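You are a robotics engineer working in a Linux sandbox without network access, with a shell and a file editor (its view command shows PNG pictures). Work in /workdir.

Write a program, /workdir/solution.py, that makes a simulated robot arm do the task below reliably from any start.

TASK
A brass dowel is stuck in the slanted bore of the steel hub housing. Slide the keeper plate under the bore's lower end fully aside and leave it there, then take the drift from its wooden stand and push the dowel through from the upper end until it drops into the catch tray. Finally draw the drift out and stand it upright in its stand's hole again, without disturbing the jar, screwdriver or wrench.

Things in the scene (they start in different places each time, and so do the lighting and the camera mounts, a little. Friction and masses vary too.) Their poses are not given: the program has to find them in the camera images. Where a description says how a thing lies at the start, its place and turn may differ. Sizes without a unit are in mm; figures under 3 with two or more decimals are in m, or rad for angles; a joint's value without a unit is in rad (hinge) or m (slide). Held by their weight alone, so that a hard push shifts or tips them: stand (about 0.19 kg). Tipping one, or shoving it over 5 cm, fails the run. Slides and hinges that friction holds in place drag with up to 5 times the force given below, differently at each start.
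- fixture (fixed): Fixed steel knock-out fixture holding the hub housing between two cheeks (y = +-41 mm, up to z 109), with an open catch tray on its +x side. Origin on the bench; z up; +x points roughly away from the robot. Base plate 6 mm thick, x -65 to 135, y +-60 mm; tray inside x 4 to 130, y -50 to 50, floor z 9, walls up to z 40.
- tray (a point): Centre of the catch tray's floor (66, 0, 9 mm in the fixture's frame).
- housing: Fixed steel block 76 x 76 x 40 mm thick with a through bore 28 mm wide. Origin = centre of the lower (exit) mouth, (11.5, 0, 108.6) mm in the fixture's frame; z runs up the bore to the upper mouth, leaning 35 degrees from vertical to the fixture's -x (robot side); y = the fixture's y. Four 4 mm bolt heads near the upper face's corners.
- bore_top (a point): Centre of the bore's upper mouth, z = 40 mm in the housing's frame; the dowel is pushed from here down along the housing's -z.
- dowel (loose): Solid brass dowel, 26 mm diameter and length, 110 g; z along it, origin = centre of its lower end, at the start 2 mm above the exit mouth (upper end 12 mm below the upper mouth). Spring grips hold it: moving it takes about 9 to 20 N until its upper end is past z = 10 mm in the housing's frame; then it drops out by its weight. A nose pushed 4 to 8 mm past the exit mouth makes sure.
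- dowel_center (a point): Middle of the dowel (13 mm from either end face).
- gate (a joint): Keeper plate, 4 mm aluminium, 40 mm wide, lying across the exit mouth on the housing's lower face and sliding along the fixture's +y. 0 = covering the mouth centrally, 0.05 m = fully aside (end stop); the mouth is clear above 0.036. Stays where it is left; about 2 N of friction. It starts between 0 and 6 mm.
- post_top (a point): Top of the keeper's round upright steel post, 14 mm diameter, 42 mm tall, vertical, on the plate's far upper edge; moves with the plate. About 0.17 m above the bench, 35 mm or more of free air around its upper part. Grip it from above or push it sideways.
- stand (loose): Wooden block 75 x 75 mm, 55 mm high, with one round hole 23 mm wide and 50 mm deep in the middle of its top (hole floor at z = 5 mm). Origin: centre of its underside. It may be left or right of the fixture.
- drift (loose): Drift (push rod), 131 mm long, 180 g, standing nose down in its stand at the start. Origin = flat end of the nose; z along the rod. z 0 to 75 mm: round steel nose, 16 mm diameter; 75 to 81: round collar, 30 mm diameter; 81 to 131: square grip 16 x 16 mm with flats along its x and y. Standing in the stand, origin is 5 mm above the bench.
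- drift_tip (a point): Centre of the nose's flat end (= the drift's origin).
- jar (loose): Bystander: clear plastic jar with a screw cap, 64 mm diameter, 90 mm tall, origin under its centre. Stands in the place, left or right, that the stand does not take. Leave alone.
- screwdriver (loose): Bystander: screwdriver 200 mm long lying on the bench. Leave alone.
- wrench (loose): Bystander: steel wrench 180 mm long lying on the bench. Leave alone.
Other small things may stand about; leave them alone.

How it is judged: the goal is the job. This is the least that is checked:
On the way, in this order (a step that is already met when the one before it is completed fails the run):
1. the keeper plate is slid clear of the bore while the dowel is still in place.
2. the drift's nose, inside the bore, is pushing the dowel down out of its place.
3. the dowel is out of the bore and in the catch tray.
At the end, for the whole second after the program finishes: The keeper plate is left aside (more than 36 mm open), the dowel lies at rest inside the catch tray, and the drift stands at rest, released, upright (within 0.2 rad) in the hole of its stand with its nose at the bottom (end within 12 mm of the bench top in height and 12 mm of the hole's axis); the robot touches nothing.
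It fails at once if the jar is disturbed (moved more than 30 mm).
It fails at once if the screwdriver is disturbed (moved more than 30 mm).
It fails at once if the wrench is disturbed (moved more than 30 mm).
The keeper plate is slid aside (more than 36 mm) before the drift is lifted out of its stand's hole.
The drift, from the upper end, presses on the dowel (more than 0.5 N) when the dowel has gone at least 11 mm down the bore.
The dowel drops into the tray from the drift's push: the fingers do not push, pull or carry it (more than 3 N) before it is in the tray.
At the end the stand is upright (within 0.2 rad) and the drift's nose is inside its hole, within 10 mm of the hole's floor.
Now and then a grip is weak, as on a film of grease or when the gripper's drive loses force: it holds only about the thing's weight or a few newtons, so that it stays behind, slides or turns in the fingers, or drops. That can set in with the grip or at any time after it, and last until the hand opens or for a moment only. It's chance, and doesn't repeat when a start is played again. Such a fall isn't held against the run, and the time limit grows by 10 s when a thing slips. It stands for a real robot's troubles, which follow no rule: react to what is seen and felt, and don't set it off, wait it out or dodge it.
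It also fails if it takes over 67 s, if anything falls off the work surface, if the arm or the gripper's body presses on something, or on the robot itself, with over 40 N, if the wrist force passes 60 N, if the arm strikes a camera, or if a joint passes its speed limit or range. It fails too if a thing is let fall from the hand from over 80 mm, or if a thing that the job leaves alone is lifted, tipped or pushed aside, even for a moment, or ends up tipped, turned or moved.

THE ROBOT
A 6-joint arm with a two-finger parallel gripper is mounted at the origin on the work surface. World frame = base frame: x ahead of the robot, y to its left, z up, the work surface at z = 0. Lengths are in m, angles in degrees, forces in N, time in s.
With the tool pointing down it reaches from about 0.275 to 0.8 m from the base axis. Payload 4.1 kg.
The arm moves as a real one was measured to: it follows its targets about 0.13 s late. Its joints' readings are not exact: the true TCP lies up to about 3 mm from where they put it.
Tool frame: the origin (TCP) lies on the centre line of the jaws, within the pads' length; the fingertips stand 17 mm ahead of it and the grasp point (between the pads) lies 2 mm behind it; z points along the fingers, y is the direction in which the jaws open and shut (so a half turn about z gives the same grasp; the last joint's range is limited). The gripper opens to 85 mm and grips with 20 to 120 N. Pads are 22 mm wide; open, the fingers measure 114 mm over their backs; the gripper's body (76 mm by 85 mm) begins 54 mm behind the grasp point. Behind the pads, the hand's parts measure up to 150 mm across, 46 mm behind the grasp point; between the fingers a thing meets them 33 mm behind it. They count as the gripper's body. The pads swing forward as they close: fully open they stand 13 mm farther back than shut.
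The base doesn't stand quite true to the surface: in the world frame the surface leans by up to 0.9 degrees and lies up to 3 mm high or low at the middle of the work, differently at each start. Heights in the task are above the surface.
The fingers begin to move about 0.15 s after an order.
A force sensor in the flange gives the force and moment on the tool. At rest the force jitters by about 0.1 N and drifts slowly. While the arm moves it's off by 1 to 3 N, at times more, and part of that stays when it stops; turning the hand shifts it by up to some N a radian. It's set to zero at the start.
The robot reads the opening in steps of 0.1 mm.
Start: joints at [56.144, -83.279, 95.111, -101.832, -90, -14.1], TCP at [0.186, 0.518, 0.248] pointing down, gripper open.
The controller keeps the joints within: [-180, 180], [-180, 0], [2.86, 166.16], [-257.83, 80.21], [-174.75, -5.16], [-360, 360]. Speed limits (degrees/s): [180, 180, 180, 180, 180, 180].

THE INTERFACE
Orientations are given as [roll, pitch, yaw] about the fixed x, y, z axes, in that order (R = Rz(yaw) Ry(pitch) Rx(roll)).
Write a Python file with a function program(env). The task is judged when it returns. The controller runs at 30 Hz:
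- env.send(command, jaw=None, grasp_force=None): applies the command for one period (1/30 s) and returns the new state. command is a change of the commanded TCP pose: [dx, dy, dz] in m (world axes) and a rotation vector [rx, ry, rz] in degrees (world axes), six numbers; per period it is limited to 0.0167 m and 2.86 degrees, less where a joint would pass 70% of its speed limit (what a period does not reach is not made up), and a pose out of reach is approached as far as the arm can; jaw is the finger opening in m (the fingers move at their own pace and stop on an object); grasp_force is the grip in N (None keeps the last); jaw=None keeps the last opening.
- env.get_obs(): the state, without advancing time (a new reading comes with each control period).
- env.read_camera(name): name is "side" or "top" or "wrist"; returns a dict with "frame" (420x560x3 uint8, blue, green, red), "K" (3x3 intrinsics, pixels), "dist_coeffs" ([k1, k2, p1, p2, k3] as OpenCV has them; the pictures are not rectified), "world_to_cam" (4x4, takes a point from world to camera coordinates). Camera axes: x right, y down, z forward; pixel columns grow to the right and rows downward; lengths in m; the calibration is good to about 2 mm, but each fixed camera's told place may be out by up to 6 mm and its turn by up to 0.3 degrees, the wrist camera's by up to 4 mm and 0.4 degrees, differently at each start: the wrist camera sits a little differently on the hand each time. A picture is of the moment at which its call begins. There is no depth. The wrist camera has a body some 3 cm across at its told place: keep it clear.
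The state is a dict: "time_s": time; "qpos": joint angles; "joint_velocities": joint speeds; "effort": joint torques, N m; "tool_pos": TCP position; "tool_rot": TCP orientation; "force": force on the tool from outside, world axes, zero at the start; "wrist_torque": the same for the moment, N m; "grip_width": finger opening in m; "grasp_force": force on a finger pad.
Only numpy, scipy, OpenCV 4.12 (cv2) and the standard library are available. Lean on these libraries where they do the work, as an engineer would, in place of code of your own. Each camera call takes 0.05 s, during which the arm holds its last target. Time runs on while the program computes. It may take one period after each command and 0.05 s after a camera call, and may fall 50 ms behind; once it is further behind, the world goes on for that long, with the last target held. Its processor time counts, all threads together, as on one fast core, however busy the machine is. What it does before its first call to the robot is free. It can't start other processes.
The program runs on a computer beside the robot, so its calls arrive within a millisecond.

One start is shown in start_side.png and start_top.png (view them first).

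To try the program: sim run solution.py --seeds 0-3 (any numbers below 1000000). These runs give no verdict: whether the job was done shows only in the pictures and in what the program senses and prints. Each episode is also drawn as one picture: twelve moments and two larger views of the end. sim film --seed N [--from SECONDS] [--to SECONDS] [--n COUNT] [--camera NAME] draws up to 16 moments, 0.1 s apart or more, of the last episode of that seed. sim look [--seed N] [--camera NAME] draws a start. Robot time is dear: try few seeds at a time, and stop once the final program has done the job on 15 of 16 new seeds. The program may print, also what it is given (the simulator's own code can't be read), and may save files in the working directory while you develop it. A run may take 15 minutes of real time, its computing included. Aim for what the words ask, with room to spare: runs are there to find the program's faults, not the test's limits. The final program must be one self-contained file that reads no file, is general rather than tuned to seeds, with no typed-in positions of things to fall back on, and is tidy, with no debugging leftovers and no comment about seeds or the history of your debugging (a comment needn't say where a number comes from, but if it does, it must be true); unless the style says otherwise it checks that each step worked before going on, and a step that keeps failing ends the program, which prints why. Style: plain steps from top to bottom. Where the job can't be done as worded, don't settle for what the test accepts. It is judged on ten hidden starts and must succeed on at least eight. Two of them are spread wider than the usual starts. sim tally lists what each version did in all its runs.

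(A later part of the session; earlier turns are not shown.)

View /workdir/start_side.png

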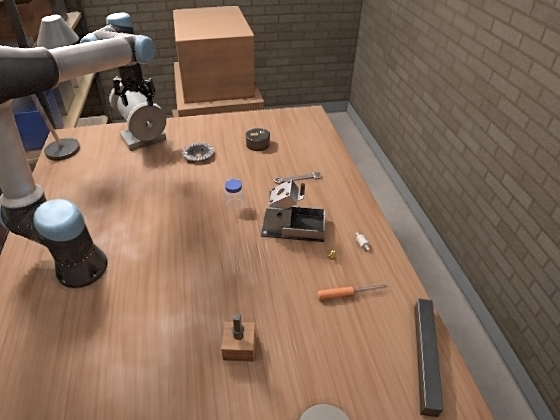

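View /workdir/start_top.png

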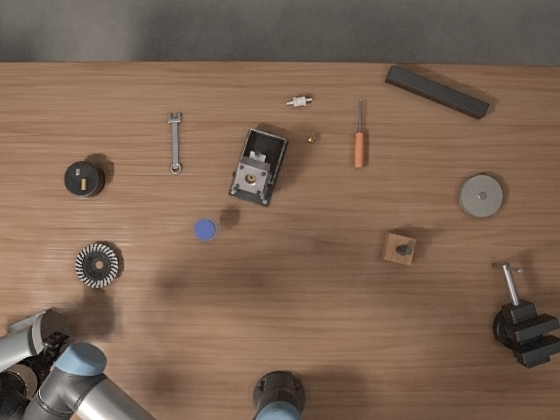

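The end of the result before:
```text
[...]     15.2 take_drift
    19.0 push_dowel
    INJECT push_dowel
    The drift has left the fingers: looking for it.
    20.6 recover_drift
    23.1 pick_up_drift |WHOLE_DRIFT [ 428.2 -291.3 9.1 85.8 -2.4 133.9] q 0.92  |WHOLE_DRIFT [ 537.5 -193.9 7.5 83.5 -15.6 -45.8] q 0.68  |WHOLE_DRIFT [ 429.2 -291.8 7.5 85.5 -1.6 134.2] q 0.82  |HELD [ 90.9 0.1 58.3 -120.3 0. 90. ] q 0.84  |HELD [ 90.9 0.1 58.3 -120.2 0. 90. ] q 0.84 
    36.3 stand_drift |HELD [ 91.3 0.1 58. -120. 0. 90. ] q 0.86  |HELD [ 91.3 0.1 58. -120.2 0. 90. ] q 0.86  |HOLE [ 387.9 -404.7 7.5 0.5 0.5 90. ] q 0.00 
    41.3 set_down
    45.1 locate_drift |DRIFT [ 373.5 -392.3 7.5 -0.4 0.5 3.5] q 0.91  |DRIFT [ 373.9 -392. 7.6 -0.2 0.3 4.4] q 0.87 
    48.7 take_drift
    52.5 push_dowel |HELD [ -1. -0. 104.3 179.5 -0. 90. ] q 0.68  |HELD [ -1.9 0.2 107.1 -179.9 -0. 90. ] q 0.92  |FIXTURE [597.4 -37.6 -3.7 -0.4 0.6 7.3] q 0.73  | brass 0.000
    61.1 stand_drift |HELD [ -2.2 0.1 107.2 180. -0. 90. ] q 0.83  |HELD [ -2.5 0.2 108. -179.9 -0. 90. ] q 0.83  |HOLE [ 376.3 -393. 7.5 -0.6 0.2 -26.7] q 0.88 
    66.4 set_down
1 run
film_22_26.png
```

```bash
cd /workdir; sed -n '1,70p;125,180p;315,720p' solution.py; awk 'length>120' solution.py
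```

```text
"""Knock the brass dowel out of the hub housing with the drift.

The top camera gives the rough places of the fixture and the drift. Exact poses come
from fitting edge models of the things to wrist camera pictures. Poses are 4 x 4
matrices in m; the sizes of things are written in mm.
"""
import copy

import cv2
import numpy as np
from numpy.linalg import inv, norm
from scipy.optimize import least_squares
from scipy.spatial.transform import Rotation

MM = 0.001
RATE = 30
TRIES = 3


class Failed(Exception):
    """A step keeps failing, so the program ends."""


class Lost(Exception):
    """The drift has left the fingers."""


# ---------------------------------------------------------------- geometry

def pose(pos=(0, 0, 0), rotvec=(0, 0, 0)):
    T = np.eye(4)
    T[:3, :3] = Rotation.from_rotvec(rotvec).as_matrix()
    T[:3, 3] = pos
    return T


def shift(x=0, y=0, z=0):
    """Translation given in mm."""
    return pose(np.array([x, y, z]) * MM)


def turn(x=0, y=0, z=0):
    """Rotation given as a rotation vector in degrees."""
    return pose(rotvec=np.radians([x, y, z]))


def apply(T, points):
    return np.asarray(points, float) @ T[:3, :3].T + T[:3, 3]


def offset(frame, T):
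    """Origin of T in the given frame, in mm."""
    return (inv(frame) @ T)[:3, 3] / MM


def angle(a, b):
    return np.degrees(np.arccos(np.clip(a @ b, -1, 1)))


def down(yaw):
    """Tool pointing down, with the camera's side towards yaw."""
    return turn(z=yaw) @ turn(x=180)


IDENTITY = np.eye(4)
HOUSING = shift(11.5, 0, 108.6) @ turn(y=-35)  # in the fixture's frame
GRIP = shift(z=104) @ down(90)  # tool in the drift's frame: fingertips 6 mm above the collar
SLANT_GRIPS = [shift(0, 5, 108) @ turn(x=-a) @ down(90) for a in (45, 60)]  # for a drift lying with +y up
LYING = shift(z=15) @ turn(x=84.7) @ shift(z=-75)  # resting on nose and collar; origin under the collar
COLLAR_ON_FACE = shift(z=-35)  # the drift resting in the bore, in the housing's frame
        tangents = np.vstack(self.tangents + flanks.tangents)
        seen = np.ones(len(points), bool)
        for normals, distances in self.solids:
            rate = (eye - points) @ normals.T + 1e-12
            t = (distances - points @ normals.T) / rate
            seen &= np.where(rate < 0, t, 0).max(1) >= np.where(rate > 0, t, 1).min(1)
        return points[seen], tangents[seen]


FIXTURE = Model()
FIXTURE.rectangle((-65, 135), (-60, 60), 6, step=6)
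FIXTURE.rectangle((-38, 38), (-38, 38), 40, HOUSING)
FIXTURE.line((38, -38, 0), (38, 38, 0), HOUSING)
FIXTURE.circle((0, 0, 40), 14, 48, HOUSING)
for side in (-1, 1):
    FIXTURE.line((38, 38 * side, 0), (38, 38 * side, 40), HOUSING)
    FIXTURE.circle((29, 29 * side, 44), 5.5, 12, HOUSING)
    FIXTURE.circle((-29, 29 * side, 44), 5.5, 12, HOUSING)
FIXTURE.prism(38, (0, 40), HOUSING)
FIXTURE.prism(44, (0, 109))
FIXTURE.prism(53, (0, 40), shift(x=80))

POST = Model()  # origin at its top
POST.circle((0, 0, 0), 7, 24)
POST.rod(7, (-36, 0))

HOLE = Model()  # the part of its rim that the held drift does not hide; in the frame of the seated drift
HOLE.circle((0, 0, 50), 12, 48, arc=(-30, 210))

DRIFT = Model()  # the part that shows above the stand or the bore, less a little for its bevelled edges
DRIFT.rectangle((-7.8, 7.8), (-7.8, 7.8), 130.7, step=1.2)
for corner in ((7.8, 7.8), (7.8, -7.8), (-7.8, 7.8), (-7.8, -7.8)):
    DRIFT.line((*corner, 81), (*corner, 130.7))
DRIFT.prism(7.8, (81, 130.7))
DRIFT.circle((0, 0, 80.7), 14.6, 48)
DRIFT.rod(14.6, (75.3, 80.7))

HELD_TOP = Model()  # collar and top end as they show between the fingers; the camera is towards +y
HELD_TOP.circle((0, 0, 75.3), 14.6, 24, arc=(25, 155))
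HELD_TOP.circle((0, 0, 80.7), 14.6, 12, arc=(35, 145))
HELD_TOP.line((-6, 8, 130.7), (6, 8, 130.7), step=0.8)
HELD_TOP.line((-6, -8, 130.7), (6, -8, 130.7), step=0.8)

HELD = copy.deepcopy(HELD_TOP)  # the same with the nose
HELD.circle((0, 0, 0.3), 7.9, 26, arc=(10, 170))
HELD.rod(7.9, (1, 55))

WHOLE_DRIFT = copy.deepcopy(DRIFT)
WHOLE_DRIFT.circle((0, 0, 75.3), 14.6, 48)
WHOLE_DRIFT.circle((0, 0, 0), 8, 24)
WHOLE_DRIFT.rod(8, (0, 75))


# ---------------------------------------------------------------- fitting models to pictures

def pixels(shot, points):
    places = []
    for _ in range(TRIES):
        places.append(peak_of(scores)[1])
        scores[norm(PLAN - places[-1], axis=2) < 0.05] = 0
    return places


def spot_fallen_drift(before, after, fixture, seat):
    """Place of the biggest change on the open bench between two top pictures."""
    old, new = plan_view(before, 15), plan_view(after, 15)
    change = abs(new * np.median(old[IN_REACH]) / np.median(new[IN_REACH]) - old).max(2)
    change = np.clip(change - 8, 0, 30)
    local = apply(inv(fixture), np.dstack([PLAN, 0 * IN_REACH])) / MM
    change[(abs(local[..., 0] - 35) < 100) & (abs(local[..., 1] - 10) < 75)] = 0
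    change[norm(PLAN - seat[:2, 3], axis=2) < 45 * MM] = 0
    score, place = peak_of(cv2.GaussianBlur(change, (0, 0), 12))
    if score < 1:
        raise Failed("the fallen drift is not to be seen on the open bench")
    return place


# ---------------------------------------------------------------- the robot

class Robot:
    """Smooth, force-guarded moves and wrist camera pictures."""

    def __init__(self, env):
        self.env = env
        self.obs = env.get_obs()
        self.target = self.tool()
        self.mount = IDENTITY  # correction of the wrist camera's told place
        self.camera = inv(env.read_camera("wrist")["world_to_cam"] @ self.target)  # in the tool's frame
        self.held = None  # the drift's pose in the tool's frame while it is gripped

    def tool(self):
        rotation = Rotation.from_euler("xyz", self.obs["tool_rot"], degrees=True)
        return pose(self.obs["tool_pos"], rotation.as_rotvec())

    def way_to(self, goal):
        rotation = Rotation.from_matrix(goal[:3, :3] @ self.target[:3, :3].T)
        return np.r_[goal[:3, 3] - self.target[:3, 3], rotation.as_rotvec(degrees=True)]

    def step(self, change=np.zeros(6), **fingers):
        self.obs = self.env.send(change, **fingers)
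        self.target[:3, 3] += change[:3]
        self.target[:3, :3] = turn(*change[3:])[:3, :3] @ self.target[:3, :3]
        if self.held is not None and self.obs["grip_width"] < 8 * MM:
            self.held = None
            raise Lost

    def wait(self, seconds):
        for _ in range(round(seconds * RATE)):
            self.step()

    def move(self, goal, speed=0.46, max_force=None, settle=True, make_up=True):
        """Go straight to goal. Returns False if the force changed by more than max_force on the way."""
        way = self.way_to(goal)
        cruise = np.hypot(norm(way[:3]) / speed, norm(way[3:]) / 84)
        ramp = np.clip(0.6 * cruise, 0.2, 0.55)
        steps = int((max(cruise, ramp) + ramp) * RATE) + 1
        times = (np.arange(steps) + 0.5) / RATE
        shares = np.sin(np.pi / 2 * np.minimum(np.minimum(times, times[::-1]) / ramp, 1)) ** 2
        shares /= shares.sum()
        rest_force, rushed = self.obs["force"], False
        for share in np.r_[shares, np.zeros(8 * settle)]:
            self.step(way * share)
            rushed |= abs(self.obs["joint_velocities"]).max() > 105
            if max_force and norm(self.obs["force"] - rest_force) > max_force:
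                self.step(self.way_to(self.tool()))
                self.wait(0.2)
                return False
        # Near a joint's speed limit or the edge of its reach the controller drops part of a step.
        if not max_force and (rushed or settle and norm(offset(goal, self.tool())) > 3):
            self.wait(0.2 if settle else 0.4)
            self.target = self.tool()
            if make_up and norm(offset(goal, self.target)) > 1:
                self.move(goal, speed / 2, make_up=False)
        return True

    def rise_to(self, height, speed=0.3):
        """Bring the TCP straight up to at least the given height (mm)."""
        gap = height - self.target[2, 3] / MM
        if gap > 3:
            self.move(shift(z=gap) @ self.target, speed, settle=False)

    def fingers(self, opening, force=None):
        """Move the fingers and return the opening (mm) at which they stop."""
        self.step(jaw=opening, grasp_force=force)
        self.wait(0.3)
        for _ in range(10):
            before = self.obs["grip_width"]
            self.wait(0.1)
            if abs(self.obs["grip_width"] - before) < 0.2 * MM:
                break
        return self.obs["grip_width"] / MM

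    def look(self):
        self.obs = self.env.get_obs()
        shot = dict(self.env.read_camera("wrist"), tool=self.tool())
        shot["world_to_cam"] = self.mount @ shot["world_to_cam"]
        image = np.sqrt(cv2.GaussianBlur(shot["frame"].astype(np.float32), (0, 0), 0.9))
        shot["gradient"] = np.dstack([cv2.Sobel(image[..., channel], -1, *order) / 8
                                      for channel in (0, 2) for order in ((1, 0), (0, 1))])
        return shot

    def look_at(self, thing, attitude, distance=250):
        """Aim the camera at the origin of thing, with the tool turned like attitude."""
        aim = (self.camera @ shift(z=distance))[:3, 3]
        goal = attitude.copy()
        goal[:3, 3] = thing[:3, 3] - goal[:3, :3] @ aim
        self.move(goal)
        return self.look()


# ---------------------------------------------------------------- the steps

def locate_fixture(robot, fixture):
    """Fit the fixture, the keeper's post and the camera's mount to views a quarter turn apart."""
    for _ in range(TRIES):
        first = robot.look_at(fixture @ shift(15, 0, 140), fixture @ down(90))
        fixture = search(first, FIXTURE, [fixture @ turn(z=a) for a in range(-6, 7, 2)], grid(21, 1.5))
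        second = robot.look_at(fixture @ shift(30, 0, 140), fixture @ down(180))
        shots = [first, second]
        fixture, match, mount = fit(shots, FIXTURE, fixture, (10, 10, 4, 0.5, 0.5, 3),
                                    (2.5, 2.5, 2.5, 0.25, 0.25, 0.25), (12, 8, 5, 3, 2))
        if match > 0.5:
            robot.mount = mount
            for shot in shots:
                shot["world_to_cam"] = mount @ shot["world_to_cam"]
            post = search(second, POST, [fixture @ shift(55, 3, 175)], grid(5, 1))
            return fixture, fit(shots, POST, post, (2, 3, 2, 0, 0, 0))[0]
    raise Failed("the wrist camera does not show the fixture clearly")


def slide_keeper(robot, fixture, post):
    """Grip the post and slide it until the end stop is felt; check with the camera."""
    aside = fixture[:3, 1]
    for _ in range(TRIES):
        grip = post @ shift(z=-3) @ down(180)
        robot.step(jaw=JAW_OPEN)
        robot.move(grip @ shift(z=-30), settle=False)
        if robot.move(grip, 0.08, max_force=12) and robot.fingers(0, 40) > 8:
            robot.move(grip @ shift(y=max(44 - offset(fixture, post)[1], 0)), 0.06, max_force=30, settle=False)
            drag = None
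            for count in range(45):
                robot.step(np.r_[aside * 0.3 * MM, 0, 0, 0])
                resistance = -robot.obs["force"] @ aside
                drag = resistance if count == 5 else drag
                if drag is not None and resistance > drag + 6:
                    break
        robot.fingers(JAW_OPEN)
        slid = offset(grip, robot.tool())[1]
        robot.move(robot.target @ shift(z=-30), settle=False)
        shot = robot.look_at(post @ shift(-10, slid, -15), fixture @ down(180), 225)
        along = np.array([(0, y, 0) for y in np.arange(-3, 55) - offset(fixture, post)[1]])
        post, match, _ = fit([shot], POST, search(shot, POST, [post], along), (1, 3, 1, 0, 0, 0))
        if match > 0.4 and offset(fixture, post)[1] > 46:
            return
    raise Failed("the keeper plate does not slide aside")


def on_bench(fixture, place):
    """A frame on the bench top at the world place (x, y), turned like the fixture."""
    return fixture @ shift(*offset(fixture, pose((*place, 0)))[:2])


def sight_drift(shot, seat, reach, lean):
    """Best pose for a drift within reach (mm) of seat in one picture, and how well it matches.

    Of the square grip's four like turns, the one nearest to that of seat is given.
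    """
    drift = search(shot, DRIFT, [seat @ turn(z=a) for a in np.arange(-45, 45, 7.5)], grid(reach, 1.5))
    return fit([shot], DRIFT, drift, (5, 5, 0, lean, lean, 8))[:2]


def locate_drift(robot, seat, reach=9, lean=2):
    """Pose of the drift that stands near seat, from two views; None if it is not there."""
    first = robot.look_at(seat @ shift(-60, 0, 125), seat @ down(90))
    drift, match = sight_drift(first, seat, reach, 0)
    if match > 0.55:
        robot.move(drift @ GRIP @ shift(z=-80))
        shots = [first, robot.look()]
        drift, match, _ = fit(shots, DRIFT, drift, (5, 5, 0.6, lean, lean, 8), reaches=(9, 6, 4, 2))
    return drift if match > 0.6 else None


def find_stand(robot, fixture, top):
    """The drift's seat in the stand, that is, the drift's pose at the start."""
    for place in spot_drift(top):
        robot.rise_to(SAFE_HEIGHT)
        seat = locate_drift(robot, on_bench(fixture, place) @ shift(z=5), reach=21, lean=0)
        if seat is not None:
            return seat
    raise Failed("the drift is not to be found")


def measure_hold(robot):
    """See how the drift sits in the fingers, where it may slide, or turn about the jaws' axis."""
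    shot = robot.look()
    tool, sigma = shot["tool"], (2, 2, 0.5, 1, 0, 0)
    kept, kept_match, _ = fit([shot], HELD, tool @ robot.held, sigma, reaches=(4, 2.5, 2))
    centred = robot.held @ shift(x=offset(tool @ robot.held, kept)[0])
    turned = [tool @ turn(y=a) @ centred for a in np.sinh(np.linspace(-2.5, 2.5, 49)) * 7]  # finest near zero
    slides = np.array([(0, y, z) for y in range(-3, 4) for z in range(-33, 12)])
    moved, moved_match, _ = fit([shot], HELD, search(shot, HELD, turned, slides), sigma, reaches=(2.5, 2))
    drift, match = (moved, moved_match) if moved_match > kept_match + 0.1 else (kept, kept_match)
    if match > 0.62 and norm(offset(tool @ robot.held, drift)) > 1.5:
        robot.held = inv(tool) @ drift
    return shot


def measure_slide(robot):
    """With the nose hidden in a hole: how far (mm) the drift has slid towards the palm, or away if negative."""
    shot = robot.look()
    before = shot["tool"] @ robot.held
    slide = offset(before, search(shot, HELD_TOP, [before], grid(0, 1, np.arange(-33, 33, 0.25))))[2]
    if abs(slide) > 2:
        robot.held = robot.held @ shift(z=slide)
    return slide


def holds_firmly(robot):
    """Whether the drift has kept its place between the pads and they still press hard."""
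    return abs(measure_slide(robot)) < 4 and robot.obs["grasp_force"] > GRIP_FORCE / 2


def carry(robot, drift, speed=0.4, **options):
    """Move so that the held drift comes to the given pose."""
    return robot.move(drift @ inv(robot.held), speed, **options)


def travel(robot, drift):
    """Bring the held drift to the given pose by way of carrying height: up, across and down."""
    robot.rise_to((robot.target - robot.target @ robot.held)[2, 3] / MM + CARRY_HEIGHT)
    carry(robot, shift(z=CARRY_HEIGHT - drift[2, 3] / MM) @ drift, settle=False)
    carry(robot, drift, 0.25)


def set_down(robot, seat):
    """Lower the drift along its axis onto seat, let go and back off."""
    carry(robot, seat @ shift(z=6), 0.08, max_force=10, settle=False)
    carry(robot, seat, 0.008, max_force=4)
    let_go(robot)


def let_go(robot):
    robot.held = None
    robot.fingers(JAW_OPEN)
    robot.move(robot.target @ shift(z=-80), 0.25, settle=False)


def take_drift(robot, drift):
    """Grip the drift and draw it up a little; if the grip proves weak, set it down and grip afresh."""
    for _ in range(TRIES):
        if drift is None:
            raise Lost
        robot.move(drift @ GRIP @ shift(z=-53), settle=False)
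        if robot.move(drift @ GRIP, 0.1, max_force=12) and 12 < robot.fingers(0, GRIP_FORCE) < 19:
            shot = robot.look()
            robot.held = inv(shot["tool"]) @ search(shot, HELD_TOP, [shot["tool"] @ inv(GRIP)], grid(4, 0.25))
            robot.move(drift @ shift(z=25) @ GRIP, 0.1)
            if holds_firmly(robot):
                return
            print("The grip on the drift is weak: gripping afresh.")
            set_down(robot, drift)
        else:
            let_go(robot)
        drift = locate_drift(robot, drift)
    raise Failed("the drift cannot be gripped firmly")


def draw_back(robot, level):
    """Draw the held drift back along the z axis of level until its tip is there, without shifting it sideways."""
    distance = -offset(level, robot.target @ robot.held)[2]
    robot.move(pose(level[:3, 2] * distance * MM) @ robot.target, 0.2)


def brass_share(shot, frame, points):
    """Share of the points (mm, in frame) at which the picture is brass yellow."""
    hsv = cv2.cvtColor(cv2.blur(shot["frame"], (3, 3)), cv2.COLOR_BGR2HSV)
    brass = cv2.inRange(hsv, (15, 110, 25), (35, 255, 255))
    uv = pixels(shot, apply(shot["world_to_cam"] @ frame, points * MM))
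    return sample(brass, uv[None]).mean() / 255


def push_through(robot, bore):
    """Push until the nose is past the exit mouth, further if the drift slides back in the fingers."""
    carry(robot, bore @ shift(z=46), 0.1)
    if carry(robot, bore @ shift(z=35), 0.018, max_force=8, settle=False):
        for _ in range(TRIES):
            if not carry(robot, bore @ shift(z=-8), 0.03, max_force=30):
                break
            if measure_slide(robot) < 4:
                return True
    return False


def push_dowel(robot, fixture):
    """Line the nose up with the bore by sight, push it through, draw it out and see the bore empty."""
    travel(robot, fixture @ HOUSING @ shift(z=70))
    for _ in range(TRIES):
        shot = measure_hold(robot)
        seen, match, _ = fit([shot], FIXTURE, fixture, (2, 2, 2, 0, 0, 0), reaches=(8, 5, 3, 2))
        bore = (seen if match > 0.4 else fixture) @ HOUSING
        through = push_through(robot, bore)
        if through:
            carry(robot, bore @ shift(z=12), 0.1)
            if not holds_firmly(robot):
                print("The grip on the drift is weak: resting it in the bore and gripping afresh.")
                set_down(robot, bore @ COLLAR_ON_FACE)
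                take_drift(robot, locate_drift(robot, bore @ COLLAR_ON_FACE))
        draw_back(robot, bore @ shift(z=70))
        if through and brass_share(robot.look(), bore @ shift(y=4), grid(6, 1, (40,))) < 0.15:
            return
    raise Failed("the dowel does not come out of the bore")


def stand_drift(robot, seat):
    """Lower the drift into the stand's hole and let go. Returns the seat as last seen."""
    travel(robot, seat @ shift(z=85))
    shot = measure_hold(robot)
    hole = search(shot, HOLE, [seat], grid(12, 0.75))
    hole, match, _ = fit([shot], HOLE, hole, (2, 2, 0, 0, 0, 0), reaches=(2, 2))
    seat = hole if match > 0.6 else seat
    for aside in (0, -4, 4, -8, 8):  # on a miss, feel along y, where the camera judges worst
        carry(robot, seat @ shift(0, aside, 57), 0.1)
        if carry(robot, seat @ shift(0, aside, 42), 0.02, max_force=6, settle=False):
            set_down(robot, seat @ shift(y=aside))
            return seat
        draw_back(robot, seat @ shift(z=60))
    raise Failed("the drift does not go into the stand's hole")


def heading(T, axis):
    """Compass direction of one of T's axes, within half a turn of the tool's usual yaw of 90 degrees."""
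    return (np.degrees(np.arctan2(T[1, axis], T[0, axis])) + 90) % 360 - 90


def upside(drift):
    """A lying drift's frame, turned about its axis so that +y is up."""
    return drift @ turn(z=np.degrees(np.arctan2(-drift[2, 0], drift[2, 1])))


def sight_lying_drift(shot, bench):
    """Pose of a drift lying near the origin of bench. Its ends look alike, so both ways round are fitted."""
    guesses = [bench @ turn(z=a) @ LYING @ turn(z=22) for a in range(0, 360, 5)]
    rough = upside(search(shot, WHOLE_DRIFT, guesses, grid(39, 3), frame=bench)) @ inv(LYING)
    fits = []
    for spot in (rough, rough @ shift(y=19) @ turn(z=180)):
        guesses = [spot @ turn(z=a) @ LYING @ turn(z=roll) for a in (-2, 0, 2) for roll in range(0, 90, 15)]
        drift = search(shot, WHOLE_DRIFT, guesses, grid(15, 1.5), frame=bench)
        fits.append(fit([shot], WHOLE_DRIFT, drift, (3, 3, 3, 2, 3, 10)))
    return max(fits, key=lambda f: f[1])[0]


def has_room(grip, fixture, seat):
    """Whether the hand and wrist, taken as a row of balls, clear the fixture and the stand."""
    centres = apply(grip, [(0, 0, -back * MM) for back in range(0, 320, 40)])
    radii = [30, 45, 50, 50, 50, 60, 60, 60]
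    for frame, low, high in ((fixture, (-50, -50, 0), (65, 70, 178)), (seat, (-40, -40, 0), (40, 40, 50))):
        local = apply(inv(frame), centres) / MM
        if (norm(local - np.clip(local, low, high), axis=1) < radii).any():
            return False
    return True


def pick_up_drift(robot, fixture, seat, place):
    """Grip the drift that lies near place, at a slant so that it can be stood upright, and lift it."""
    bench = on_bench(fixture, place)
    first = robot.look_at(bench, down(90), 370)
    drift = sight_lying_drift(first, bench)
    for slant in SLANT_GRIPS:
        grip = upside(drift) @ slant
        if has_room(grip, fixture, seat):
            break
    else:
        raise Failed("the fallen drift lies too close to the fixture or the stand to be picked up")
    robot.move(shift(z=190) @ grip, settle=False)
    free = robot.move(shift(z=40) @ grip @ shift(z=-30), 0.2, max_force=15)
    drift, match, _ = fit([first, robot.look()], WHOLE_DRIFT, drift, (3, 3, 3, 2, 2, 10), reaches=(9, 6, 4, 2))
    if not free or match < 0.55:
        raise Failed("the fallen drift does not lie flat and free on the bench")
    grip = upside(drift) @ slant
    robot.move(shift(z=8) @ grip, 0.08, max_force=10)
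    robot.move(grip, 0.02, max_force=5)
    if not 12 < robot.fingers(0, GRIP_FORCE) < 25:
        let_go(robot)
        raise Lost
    robot.held = inv(robot.tool()) @ upside(drift)
    robot.move(shift(z=25) @ robot.target, 0.1)
    measure_hold(robot)
    robot.rise_to(CARRY_HEIGHT + 100)


def stands_upright(robot, seat):
    """Whether the drift just let go is seen upright, with its nose at the bottom of the stand's hole."""
    robot.wait(0.25)
    drift, match = sight_drift(robot.look(), seat, 6, 2)
    return match > 0.6 and norm(offset(seat, drift)) < 9 and angle(seat[:3, 2], drift[:3, 2]) < 10


def recover_drift(robot, fixture, seat, lookout, top):
    """Find the lost drift in the stand or the bore, or else fetch it from the bench into the stand.

    Returns its pose (None if it is lost again) and the seat as last seen.
    """
```

```bash
cd /workdir; python3 - <<'E'
s=open('solution.py').read()
a=s.index("def slide_keeper"); b=s.index("        robot.fingers(JAW_OPEN)\n        slid")
s=s[:a]+'''def creep_to_stop(robot, direction):
    """Creep up to 14 mm along direction, until the resistance rises well above the sliding friction."""
    resistance = []
    for _ in range(46):
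        robot.step(np.r_[direction * 0.3 * MM, 0, 0, 0])
        resistance.append(-robot.obs["force"] @ direction)
        if len(resistance) > 6 and resistance[-1] > resistance[5] + 6:
            return


def slide_keeper(robot, fixture, post):
    """Grip the post and slide it until the end stop is felt; check with the camera."""
    for _ in range(TRIES):
        grip = post @ shift(z=-3) @ down(180)
        robot.step(jaw=JAW_OPEN)
        robot.move(grip @ shift(z=-30), settle=False)
        if robot.move(grip, 0.08, max_force=12) and robot.fingers(0, 40) > 8:
            nearly_aside = grip @ shift(y=max(44 - offset(fixture, post)[1], 0))
            if robot.move(nearly_aside, 0.06, max_force=30, settle=False):
                creep_to_stop(robot, fixture[:3, 1])
'''+s[b:]
open('solution.py','w').write(s)
E
sed -n '/^def recover_drift/,$p' solution.py; sim run solution.py --seeds 100-107
```

```text
def recover_drift(robot, fixture, seat, lookout, top):
    """Find the lost drift in the stand or the bore, or else fetch it from the bench into the stand.

    Returns its pose (None if it is lost again) and the seat as last seen.
    """
    robot.step(jaw=JAW_OPEN)
    for rest in (seat, fixture @ HOUSING @ COLLAR_ON_FACE):
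        if norm(offset(rest, robot.tool())[:2]) < 30:
            if offset(rest, robot.tool())[2] < 180:
                robot.move(rest @ GRIP @ shift(z=-80), 0.25, settle=False)
            drift = locate_drift(robot, rest)
            if drift is not None:
                return drift, seat
    robot.rise_to(SAFE_HEIGHT)
    robot.move(lookout)
    place = spot_fallen_drift(top, robot.env.read_camera("top"), fixture, seat)
    pick_up_drift(robot, fixture, seat, place)

    # Stand it up with the hand on the stand's -x side, turning the way that does not wind up the wrist.
    if heading(robot.target, 0) < 20:
        robot.move(pose(robot.target[:3, 3]) @ down(90), settle=False)
    spin = 180 - heading(seat, 1)
    seat = stand_drift(robot, seat @ turn(z=spin)) @ turn(z=-spin)
    robot.rise_to(SAFE_HEIGHT)
    return locate_drift(robot, seat), seat


def check_tray(robot, fixture):
    """Look under the housing from the far side for the dowel."""
    robot.rise_to(SAFE_HEIGHT)
    shot = robot.look_at(fixture @ shift(35, 0, 20), fixture @ down(0), 370)
    if brass_share(shot, fixture @ shift(60, 0, 22), grid(46, 2)) < 0.015:
        raise Failed("the dowel is not to be seen in the tray")


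def do_job(env):
    robot = Robot(env)
    lookout = shift(z=30) @ robot.target  # here the arm is out of the top camera's way
    robot.move(lookout)
    top = env.read_camera("top")

    fixture, post = locate_fixture(robot, spot_fixture(top))
    slide_keeper(robot, fixture, post)
    drift = seat = find_stand(robot, fixture, top)

    dowel_out = False
    for _ in range(TRIES + 1):
        try:
            if drift is None:
                drift, seat = recover_drift(robot, fixture, seat, lookout, top)
                if dowel_out and drift is not None and norm(offset(seat, drift)) < 9:
                    break
            take_drift(robot, drift)
            draw_back(robot, drift @ shift(z=105))
            if not dowel_out:
                push_dowel(robot, fixture)
                dowel_out = True
            seat = stand_drift(robot, seat)
            if stands_upright(robot, seat):
                break
            drift = None
        except Lost:
            print("The drift has left the fingers: looking for it.")
            drift = None
    else:
        raise Failed("the drift keeps getting away")

    if robot.obs["time_s"] < 60:
        check_tray(robot, fixture)
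    else:
        print("No time is left for a last look into the tray.")


def program(env):
    try:
        do_job(env)
        print("Done: the keeper is aside, the dowel is out and the drift is in its stand.")
    except Failed as reason:
        print("Stopped:", reason)
seed 100: ran (38.71 s, 1.21 s of it while the program computed)
  peaks (forces smoothed over 0.04 s; joint_speed as a share of its limit): {'wrist_N': 15.65, 'joint_speed': 0.52}
  printed:
    Done: the keeper is aside, the dowel is out and the drift is in its stand.
seed 101: ran (39.49 s, 1.23 s of it while the program computed)
  peaks (forces smoothed over 0.04 s; joint_speed as a share of its limit): {'wrist_N': 14.44, 'joint_speed': 0.52}
  printed:
    Done: the keeper is aside, the dowel is out and the drift is in its stand.
seed 102: ran (54.84 s, 1.14 s of it while the program computed)
  peaks (forces smoothed over 0.04 s; joint_speed as a share of its limit): {'wrist_N': 18.02, 'joint_speed': 0.53}
  printed:
    The grip on the drift is weak: gripping afresh.
    The grip on the drift is weak: gripping afresh.
    Done: the keeper is aside, the dowel is out and the drift is in its stand.
seed 103: ran (38.97 s, 1.23 s of it while the program computed)
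  peaks (forces smoothed over 0.04 s; joint_speed as a share of its limit): {'wrist_N': 18.23, 'joint_speed': 0.51}
  printed:
    Done: the keeper is aside, the dowel is out and the drift is in its stand.
seed 104: ran (38.11 s, 1.18 s of it while the program computed)
  peaks (forces smoothed over 0.04 s; joint_speed as a share of its limit): {'wrist_N': 16.18, 'joint_speed': 0.49}
  printed:
    Done: the keeper is aside, the dowel is out and the drift is in its stand.
seed 105: ran (40.6 s, 1.13 s of it while the program computed)
  peaks (forces smoothed over 0.04 s; joint_speed as a share of its limit): {'wrist_N': 17.73, 'joint_speed': 0.51}
  printed:
    Done: the keeper is aside, the dowel is out and the drift is in its stand.
seed 106: ran (38.9 s, 1.17 s of it while the program computed)
  peaks (forces smoothed over 0.04 s; joint_speed as a share of its limit): {'wrist_N': 14.05, 'joint_speed': 0.51}
  printed:
    Done: the keeper is aside, the dowel is out and the drift is in its stand.
seed 107: ran (39.11 s, 1.18 s of it while the program computed)
  peaks (forces smoothed over 0.04 s; joint_speed as a share of its limit): {'wrist_N': 19.86, 'joint_speed': 0.45}
  printed:
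    Done: the keeper is aside, the dowel is out and the drift is in its stand.
seed 100 drawn, picture: /workdir/pics/film_30_100.png
seed 101 drawn, picture: /workdir/pics/film_30_101.png
seed 102 drawn, picture: /workdir/pics/film_30_102.png
seed 103 drawn, picture: /workdir/pics/film_30_103.png
seed 104 drawn, picture: /workdir/pics/film_30_104.png
seed 105 drawn, picture: /workdir/pics/film_30_105.png
seed 106 drawn, picture: /workdir/pics/film_30_106.png
seed 107 drawn, picture: /workdir/pics/film_30_107.png
8 run
```

```bash
cd /workdir; cat > ends.py <<'E'
import cv2,numpy as np,sys,glob
I=[cv2.resize(cv2.imread(glob.glob(f'pics/film_*_{s}.png')[0])[675:],None,fx=.75,fy=.75,interpolation=cv2.INTER_AREA) for s in range(int(sys.argv[1]),int(sys.argv[2])+1)]
cv2.imwrite('m.png',np.vstack([np.hstack(I[k:k+2]) for k in range(0,len(I),2)]))
E
python3 ends.py 100 107; sim film --seed 102 --from 16.5 --to 34 --n 16 --camera wrist
```

View /workdir/m.png

View /workdir/pics/part_0_102.png

```text
picture: /workdir/pics/part_2_102.png
```

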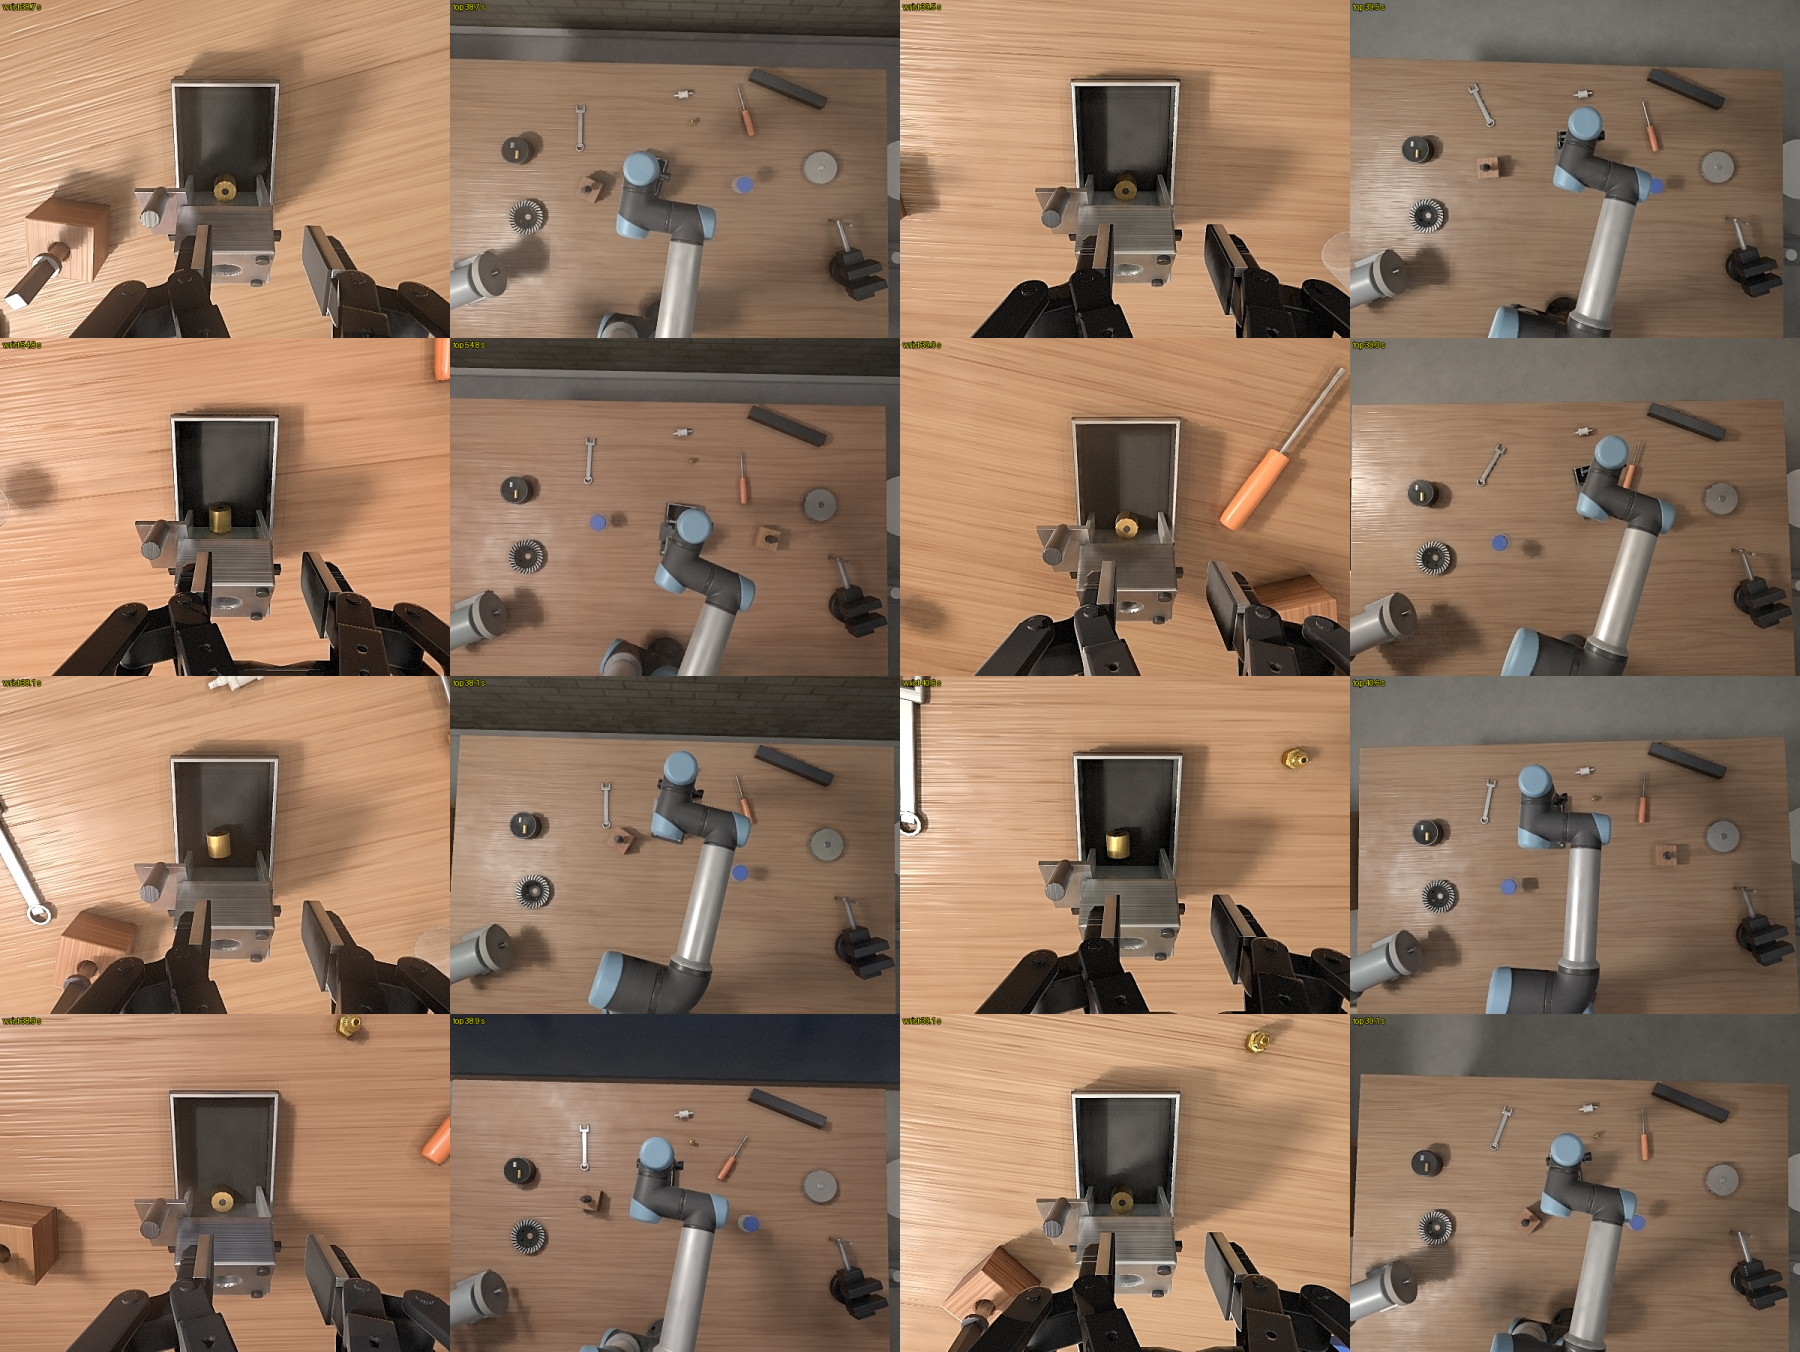

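```text
The path /workdir/pics/part_0_102.png does not exist. Please provide a valid path.
```

View /workdir/pics/part_2_102.png

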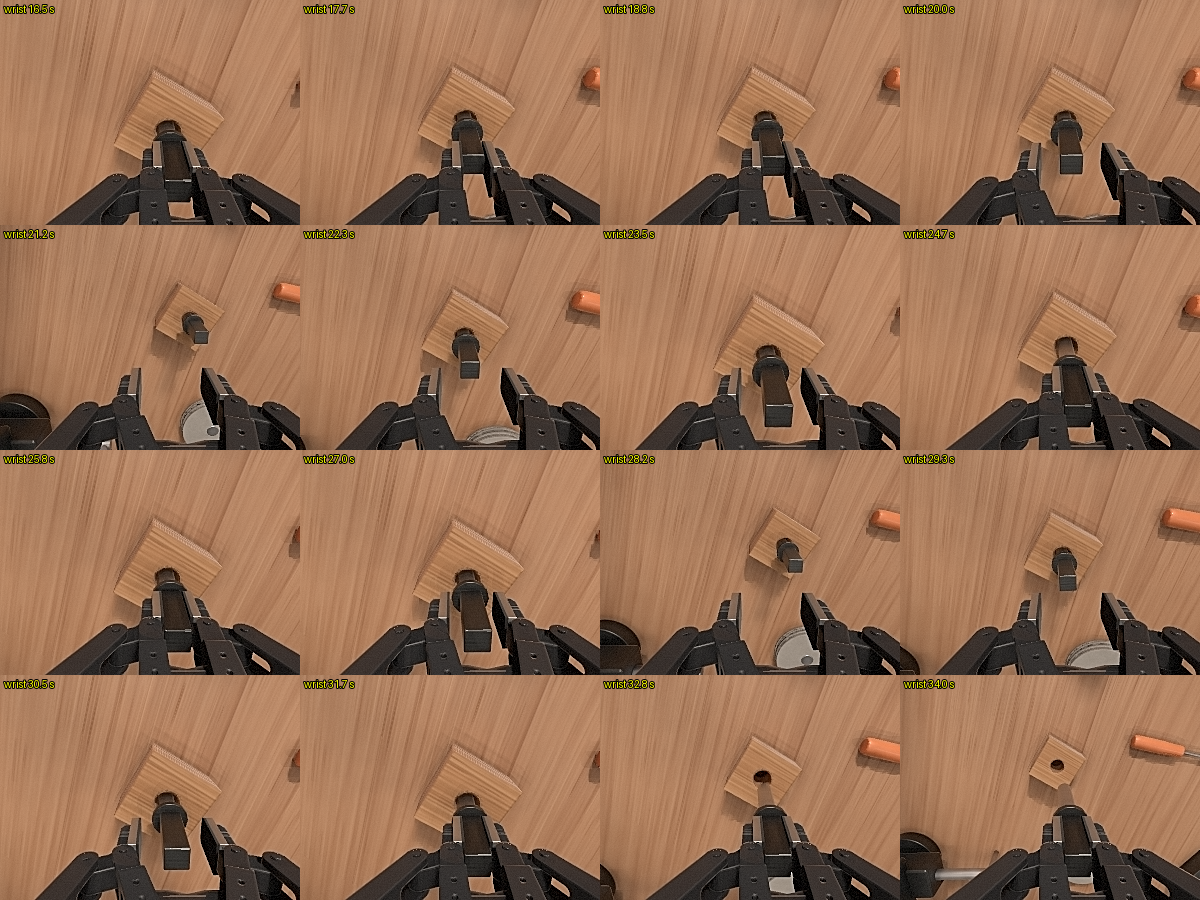

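```bash
cd /workdir; sim run solution.py --seeds 108-115 | grep -v drawn; python3 ends.py 108 115
```

View /workdir/m.png

```text
seed 108: ran (39.46 s, 1.16 s of it while the program computed)
  peaks (forces smoothed over 0.04 s; joint_speed as a share of its limit): {'wrist_N': 18.19, 'joint_speed': 0.49}
  printed:
    Done: the keeper is aside, the dowel is out and the drift is in its stand.
seed 109: ran (38.93 s, 1.13 s of it while the program computed)
  peaks (forces smoothed over 0.04 s; joint_speed as a share of its limit): {'wrist_N': 15.35, 'joint_speed': 0.45}
  printed:
    Done: the keeper is aside, the dowel is out and the drift is in its stand.
seed 110: ran (47.41 s, 1.21 s of it while the program computed)
  peaks (forces smoothed over 0.04 s; joint_speed as a share of its limit): {'wrist_N': 16.13, 'joint_speed': 0.52}
  printed:
    The grip on the drift is weak: gripping afresh.
    Done: the keeper is aside, the dowel is out and the drift is in its stand.
seed 111: ran (40.99 s, 1.16 s of it while the program computed)
  peaks (forces smoothed over 0.04 s; joint_speed as a share of its limit): {'wrist_N': 24.31, 'joint_speed': 0.56}
  printed:
    Done: the keeper is aside, the dowel is out and the drift is in its stand.
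seed 112: ran (40.0 s, 1.2 s of it while the program computed)
  peaks (forces smoothed over 0.04 s; joint_speed as a share of its limit): {'wrist_N': 16.39, 'joint_speed': 0.52}
  printed:
    Done: the keeper is aside, the dowel is out and the drift is in its stand.
seed 113: ran (39.57 s, 1.17 s of it while the program computed)
  peaks (forces smoothed over 0.04 s; joint_speed as a share of its limit): {'wrist_N': 17.75, 'joint_speed': 0.51}
  printed:
    Done: the keeper is aside, the dowel is out and the drift is in its stand.
seed 114: ran (46.68 s, 1.15 s of it while the program computed)
  peaks (forces smoothed over 0.04 s; joint_speed as a share of its limit): {'wrist_N': 19.36, 'joint_speed': 0.48}
  printed:
    The grip on the drift is weak: gripping afresh.
    Done: the keeper is aside, the dowel is out and the drift is in its stand.
seed 115: ran (40.28 s, 1.18 s of it while the program computed)
  peaks (forces smoothed over 0.04 s; joint_speed as a share of its limit): {'wrist_N': 17.08, 'joint_speed': 0.54}
  printed:
    Done: the keeper is aside, the dowel is out and the drift is in its stand.
8 run
```

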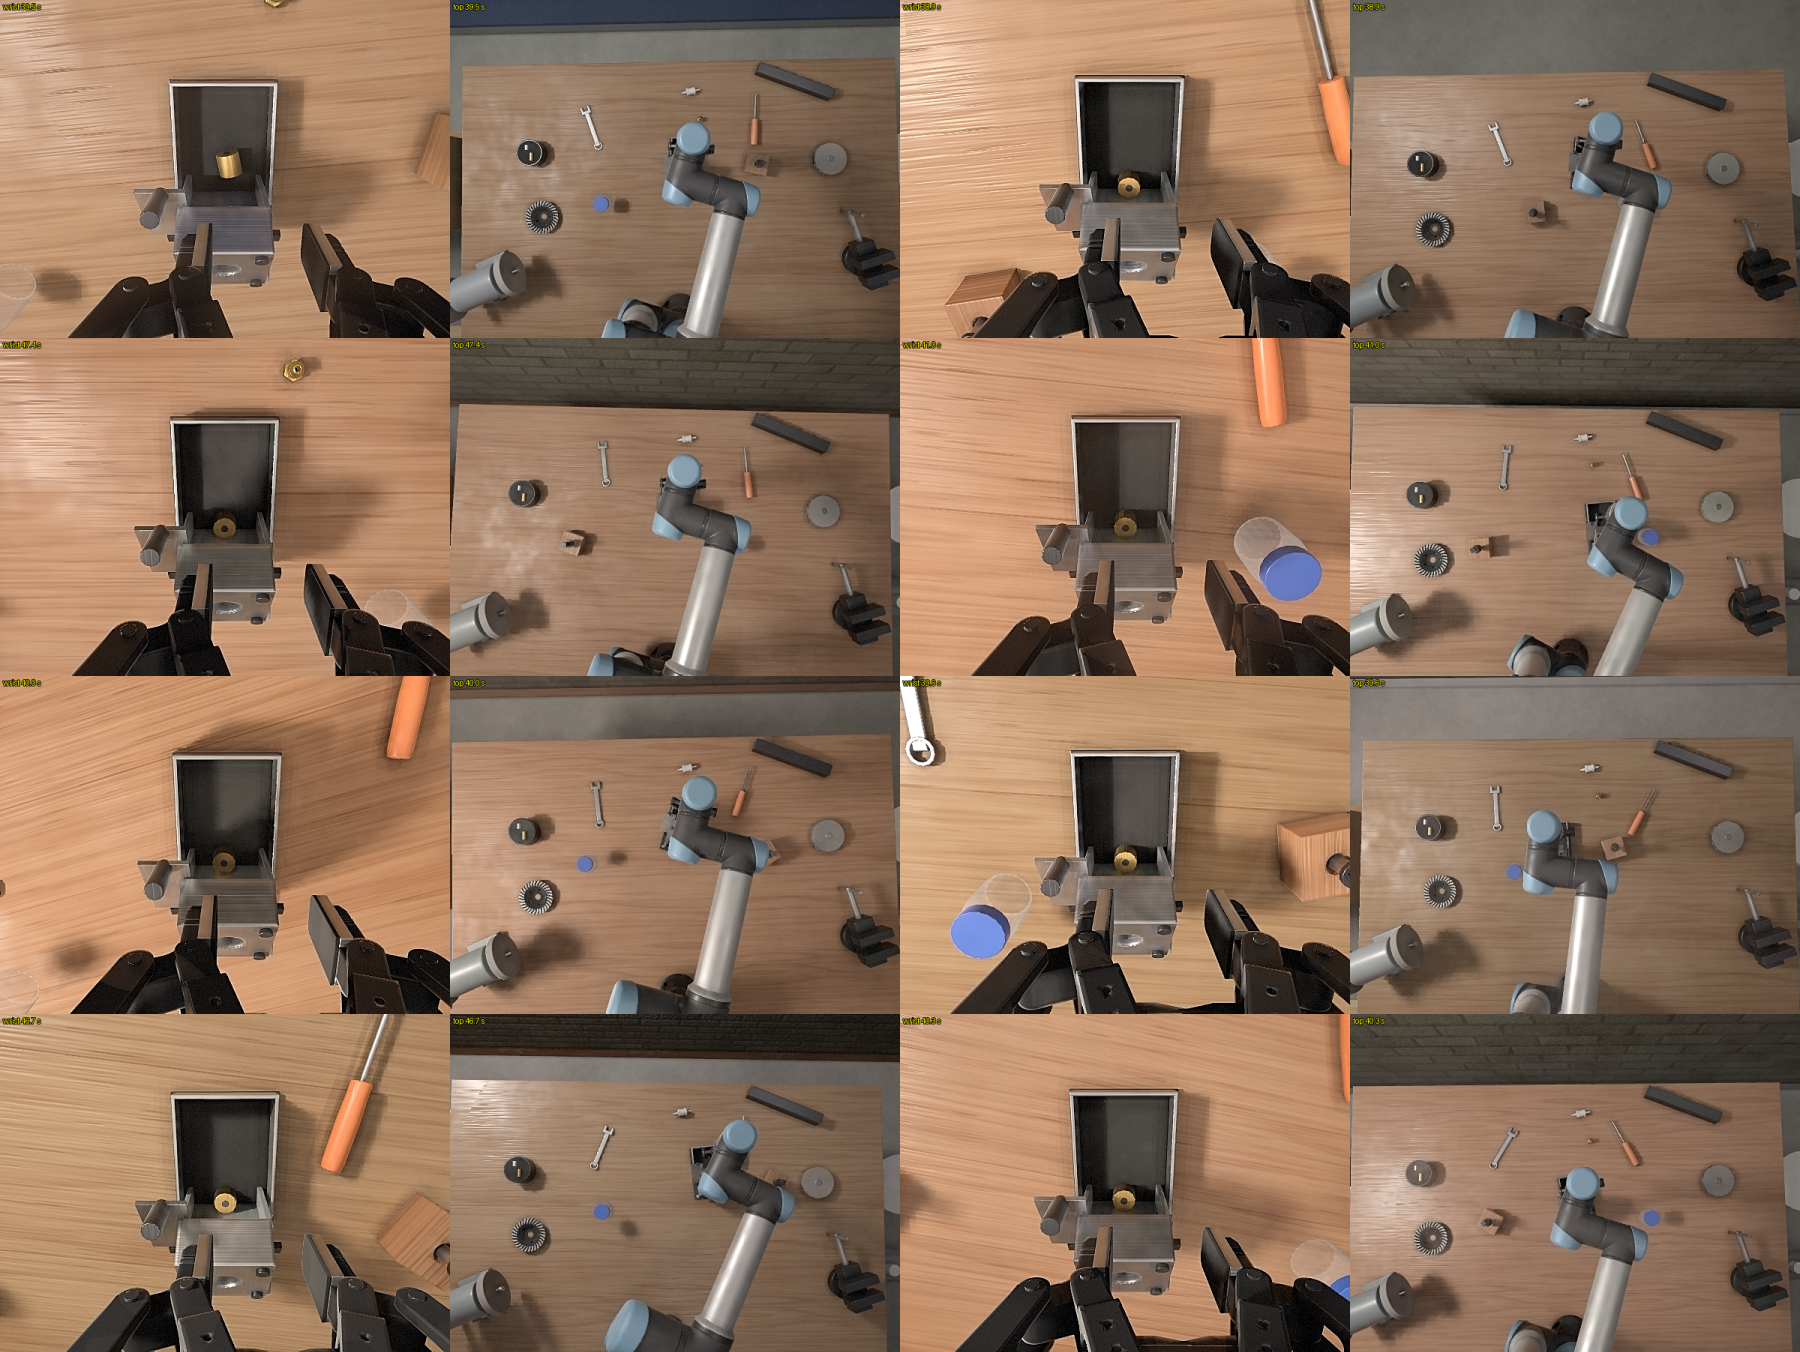

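```bash
cd /workdir; sim tally | tail -45; grep -nE "open\(|pickle|seed" solution.py; wc -l solution.py
```

```text
versions 1-1: 1 runs
version 2, e1.py: 1 runs, on seeds 0; peak wrist force 2 N, highest fall 0 mm, largest shift of a thing to be left alone 0 mm
version 3, e2.py: 1 runs, on seeds 1; peak wrist force 11 N, highest fall 56 mm, largest shift of a thing to be left alone 0 mm
version 4, dev.py: 3 runs, on seeds 2-4; peak wrist force 20 N, highest fall 62 mm, largest shift of a thing to be left alone 0 mm
version 5, drop.py: 1 runs, on seeds 5; peak wrist force 29 N, highest fall 130 mm, largest shift of a thing to be left alone 0 mm
version 6, dev.py: 6 runs, on seeds 6-11; peak wrist force 20 N, highest fall 60 mm, largest shift of a thing to be left alone 0 mm
version 7, ia.py: 2 runs, on seeds 12,25; peak wrist force 30 N, highest fall 59 mm, largest shift of a thing to be left alone 0 mm
version 8, ib.py: 1 runs, on seeds 13; peak wrist force 16 N, highest fall 42 mm, largest shift of a thing to be left alone 0 mm
version 9, ic.py: 1 runs, on seeds 14; peak wrist force 18 N, highest fall 161 mm, largest shift of a thing to be left alone 0 mm
version 10, ib.py: 2 runs, on seeds 13; peak wrist force 19 N, highest fall 59 mm, largest shift of a thing to be left alone 0 mm
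version 11, ic.py: 1 runs, on seeds 26; peak wrist force 38 N, highest fall 150 mm, largest shift of a thing to be left alone 0 mm
version 12, ic.py: 2 runs, on seeds 26; peak wrist force 12 N, highest fall 144 mm, largest shift of a thing to be left alone 0 mm
version 13, solution.py as it stands: 16 runs, on seeds 100-115; peak wrist force 24 N, highest fall 62 mm, largest shift of a thing to be left alone 0 mm
798 solution.py
```

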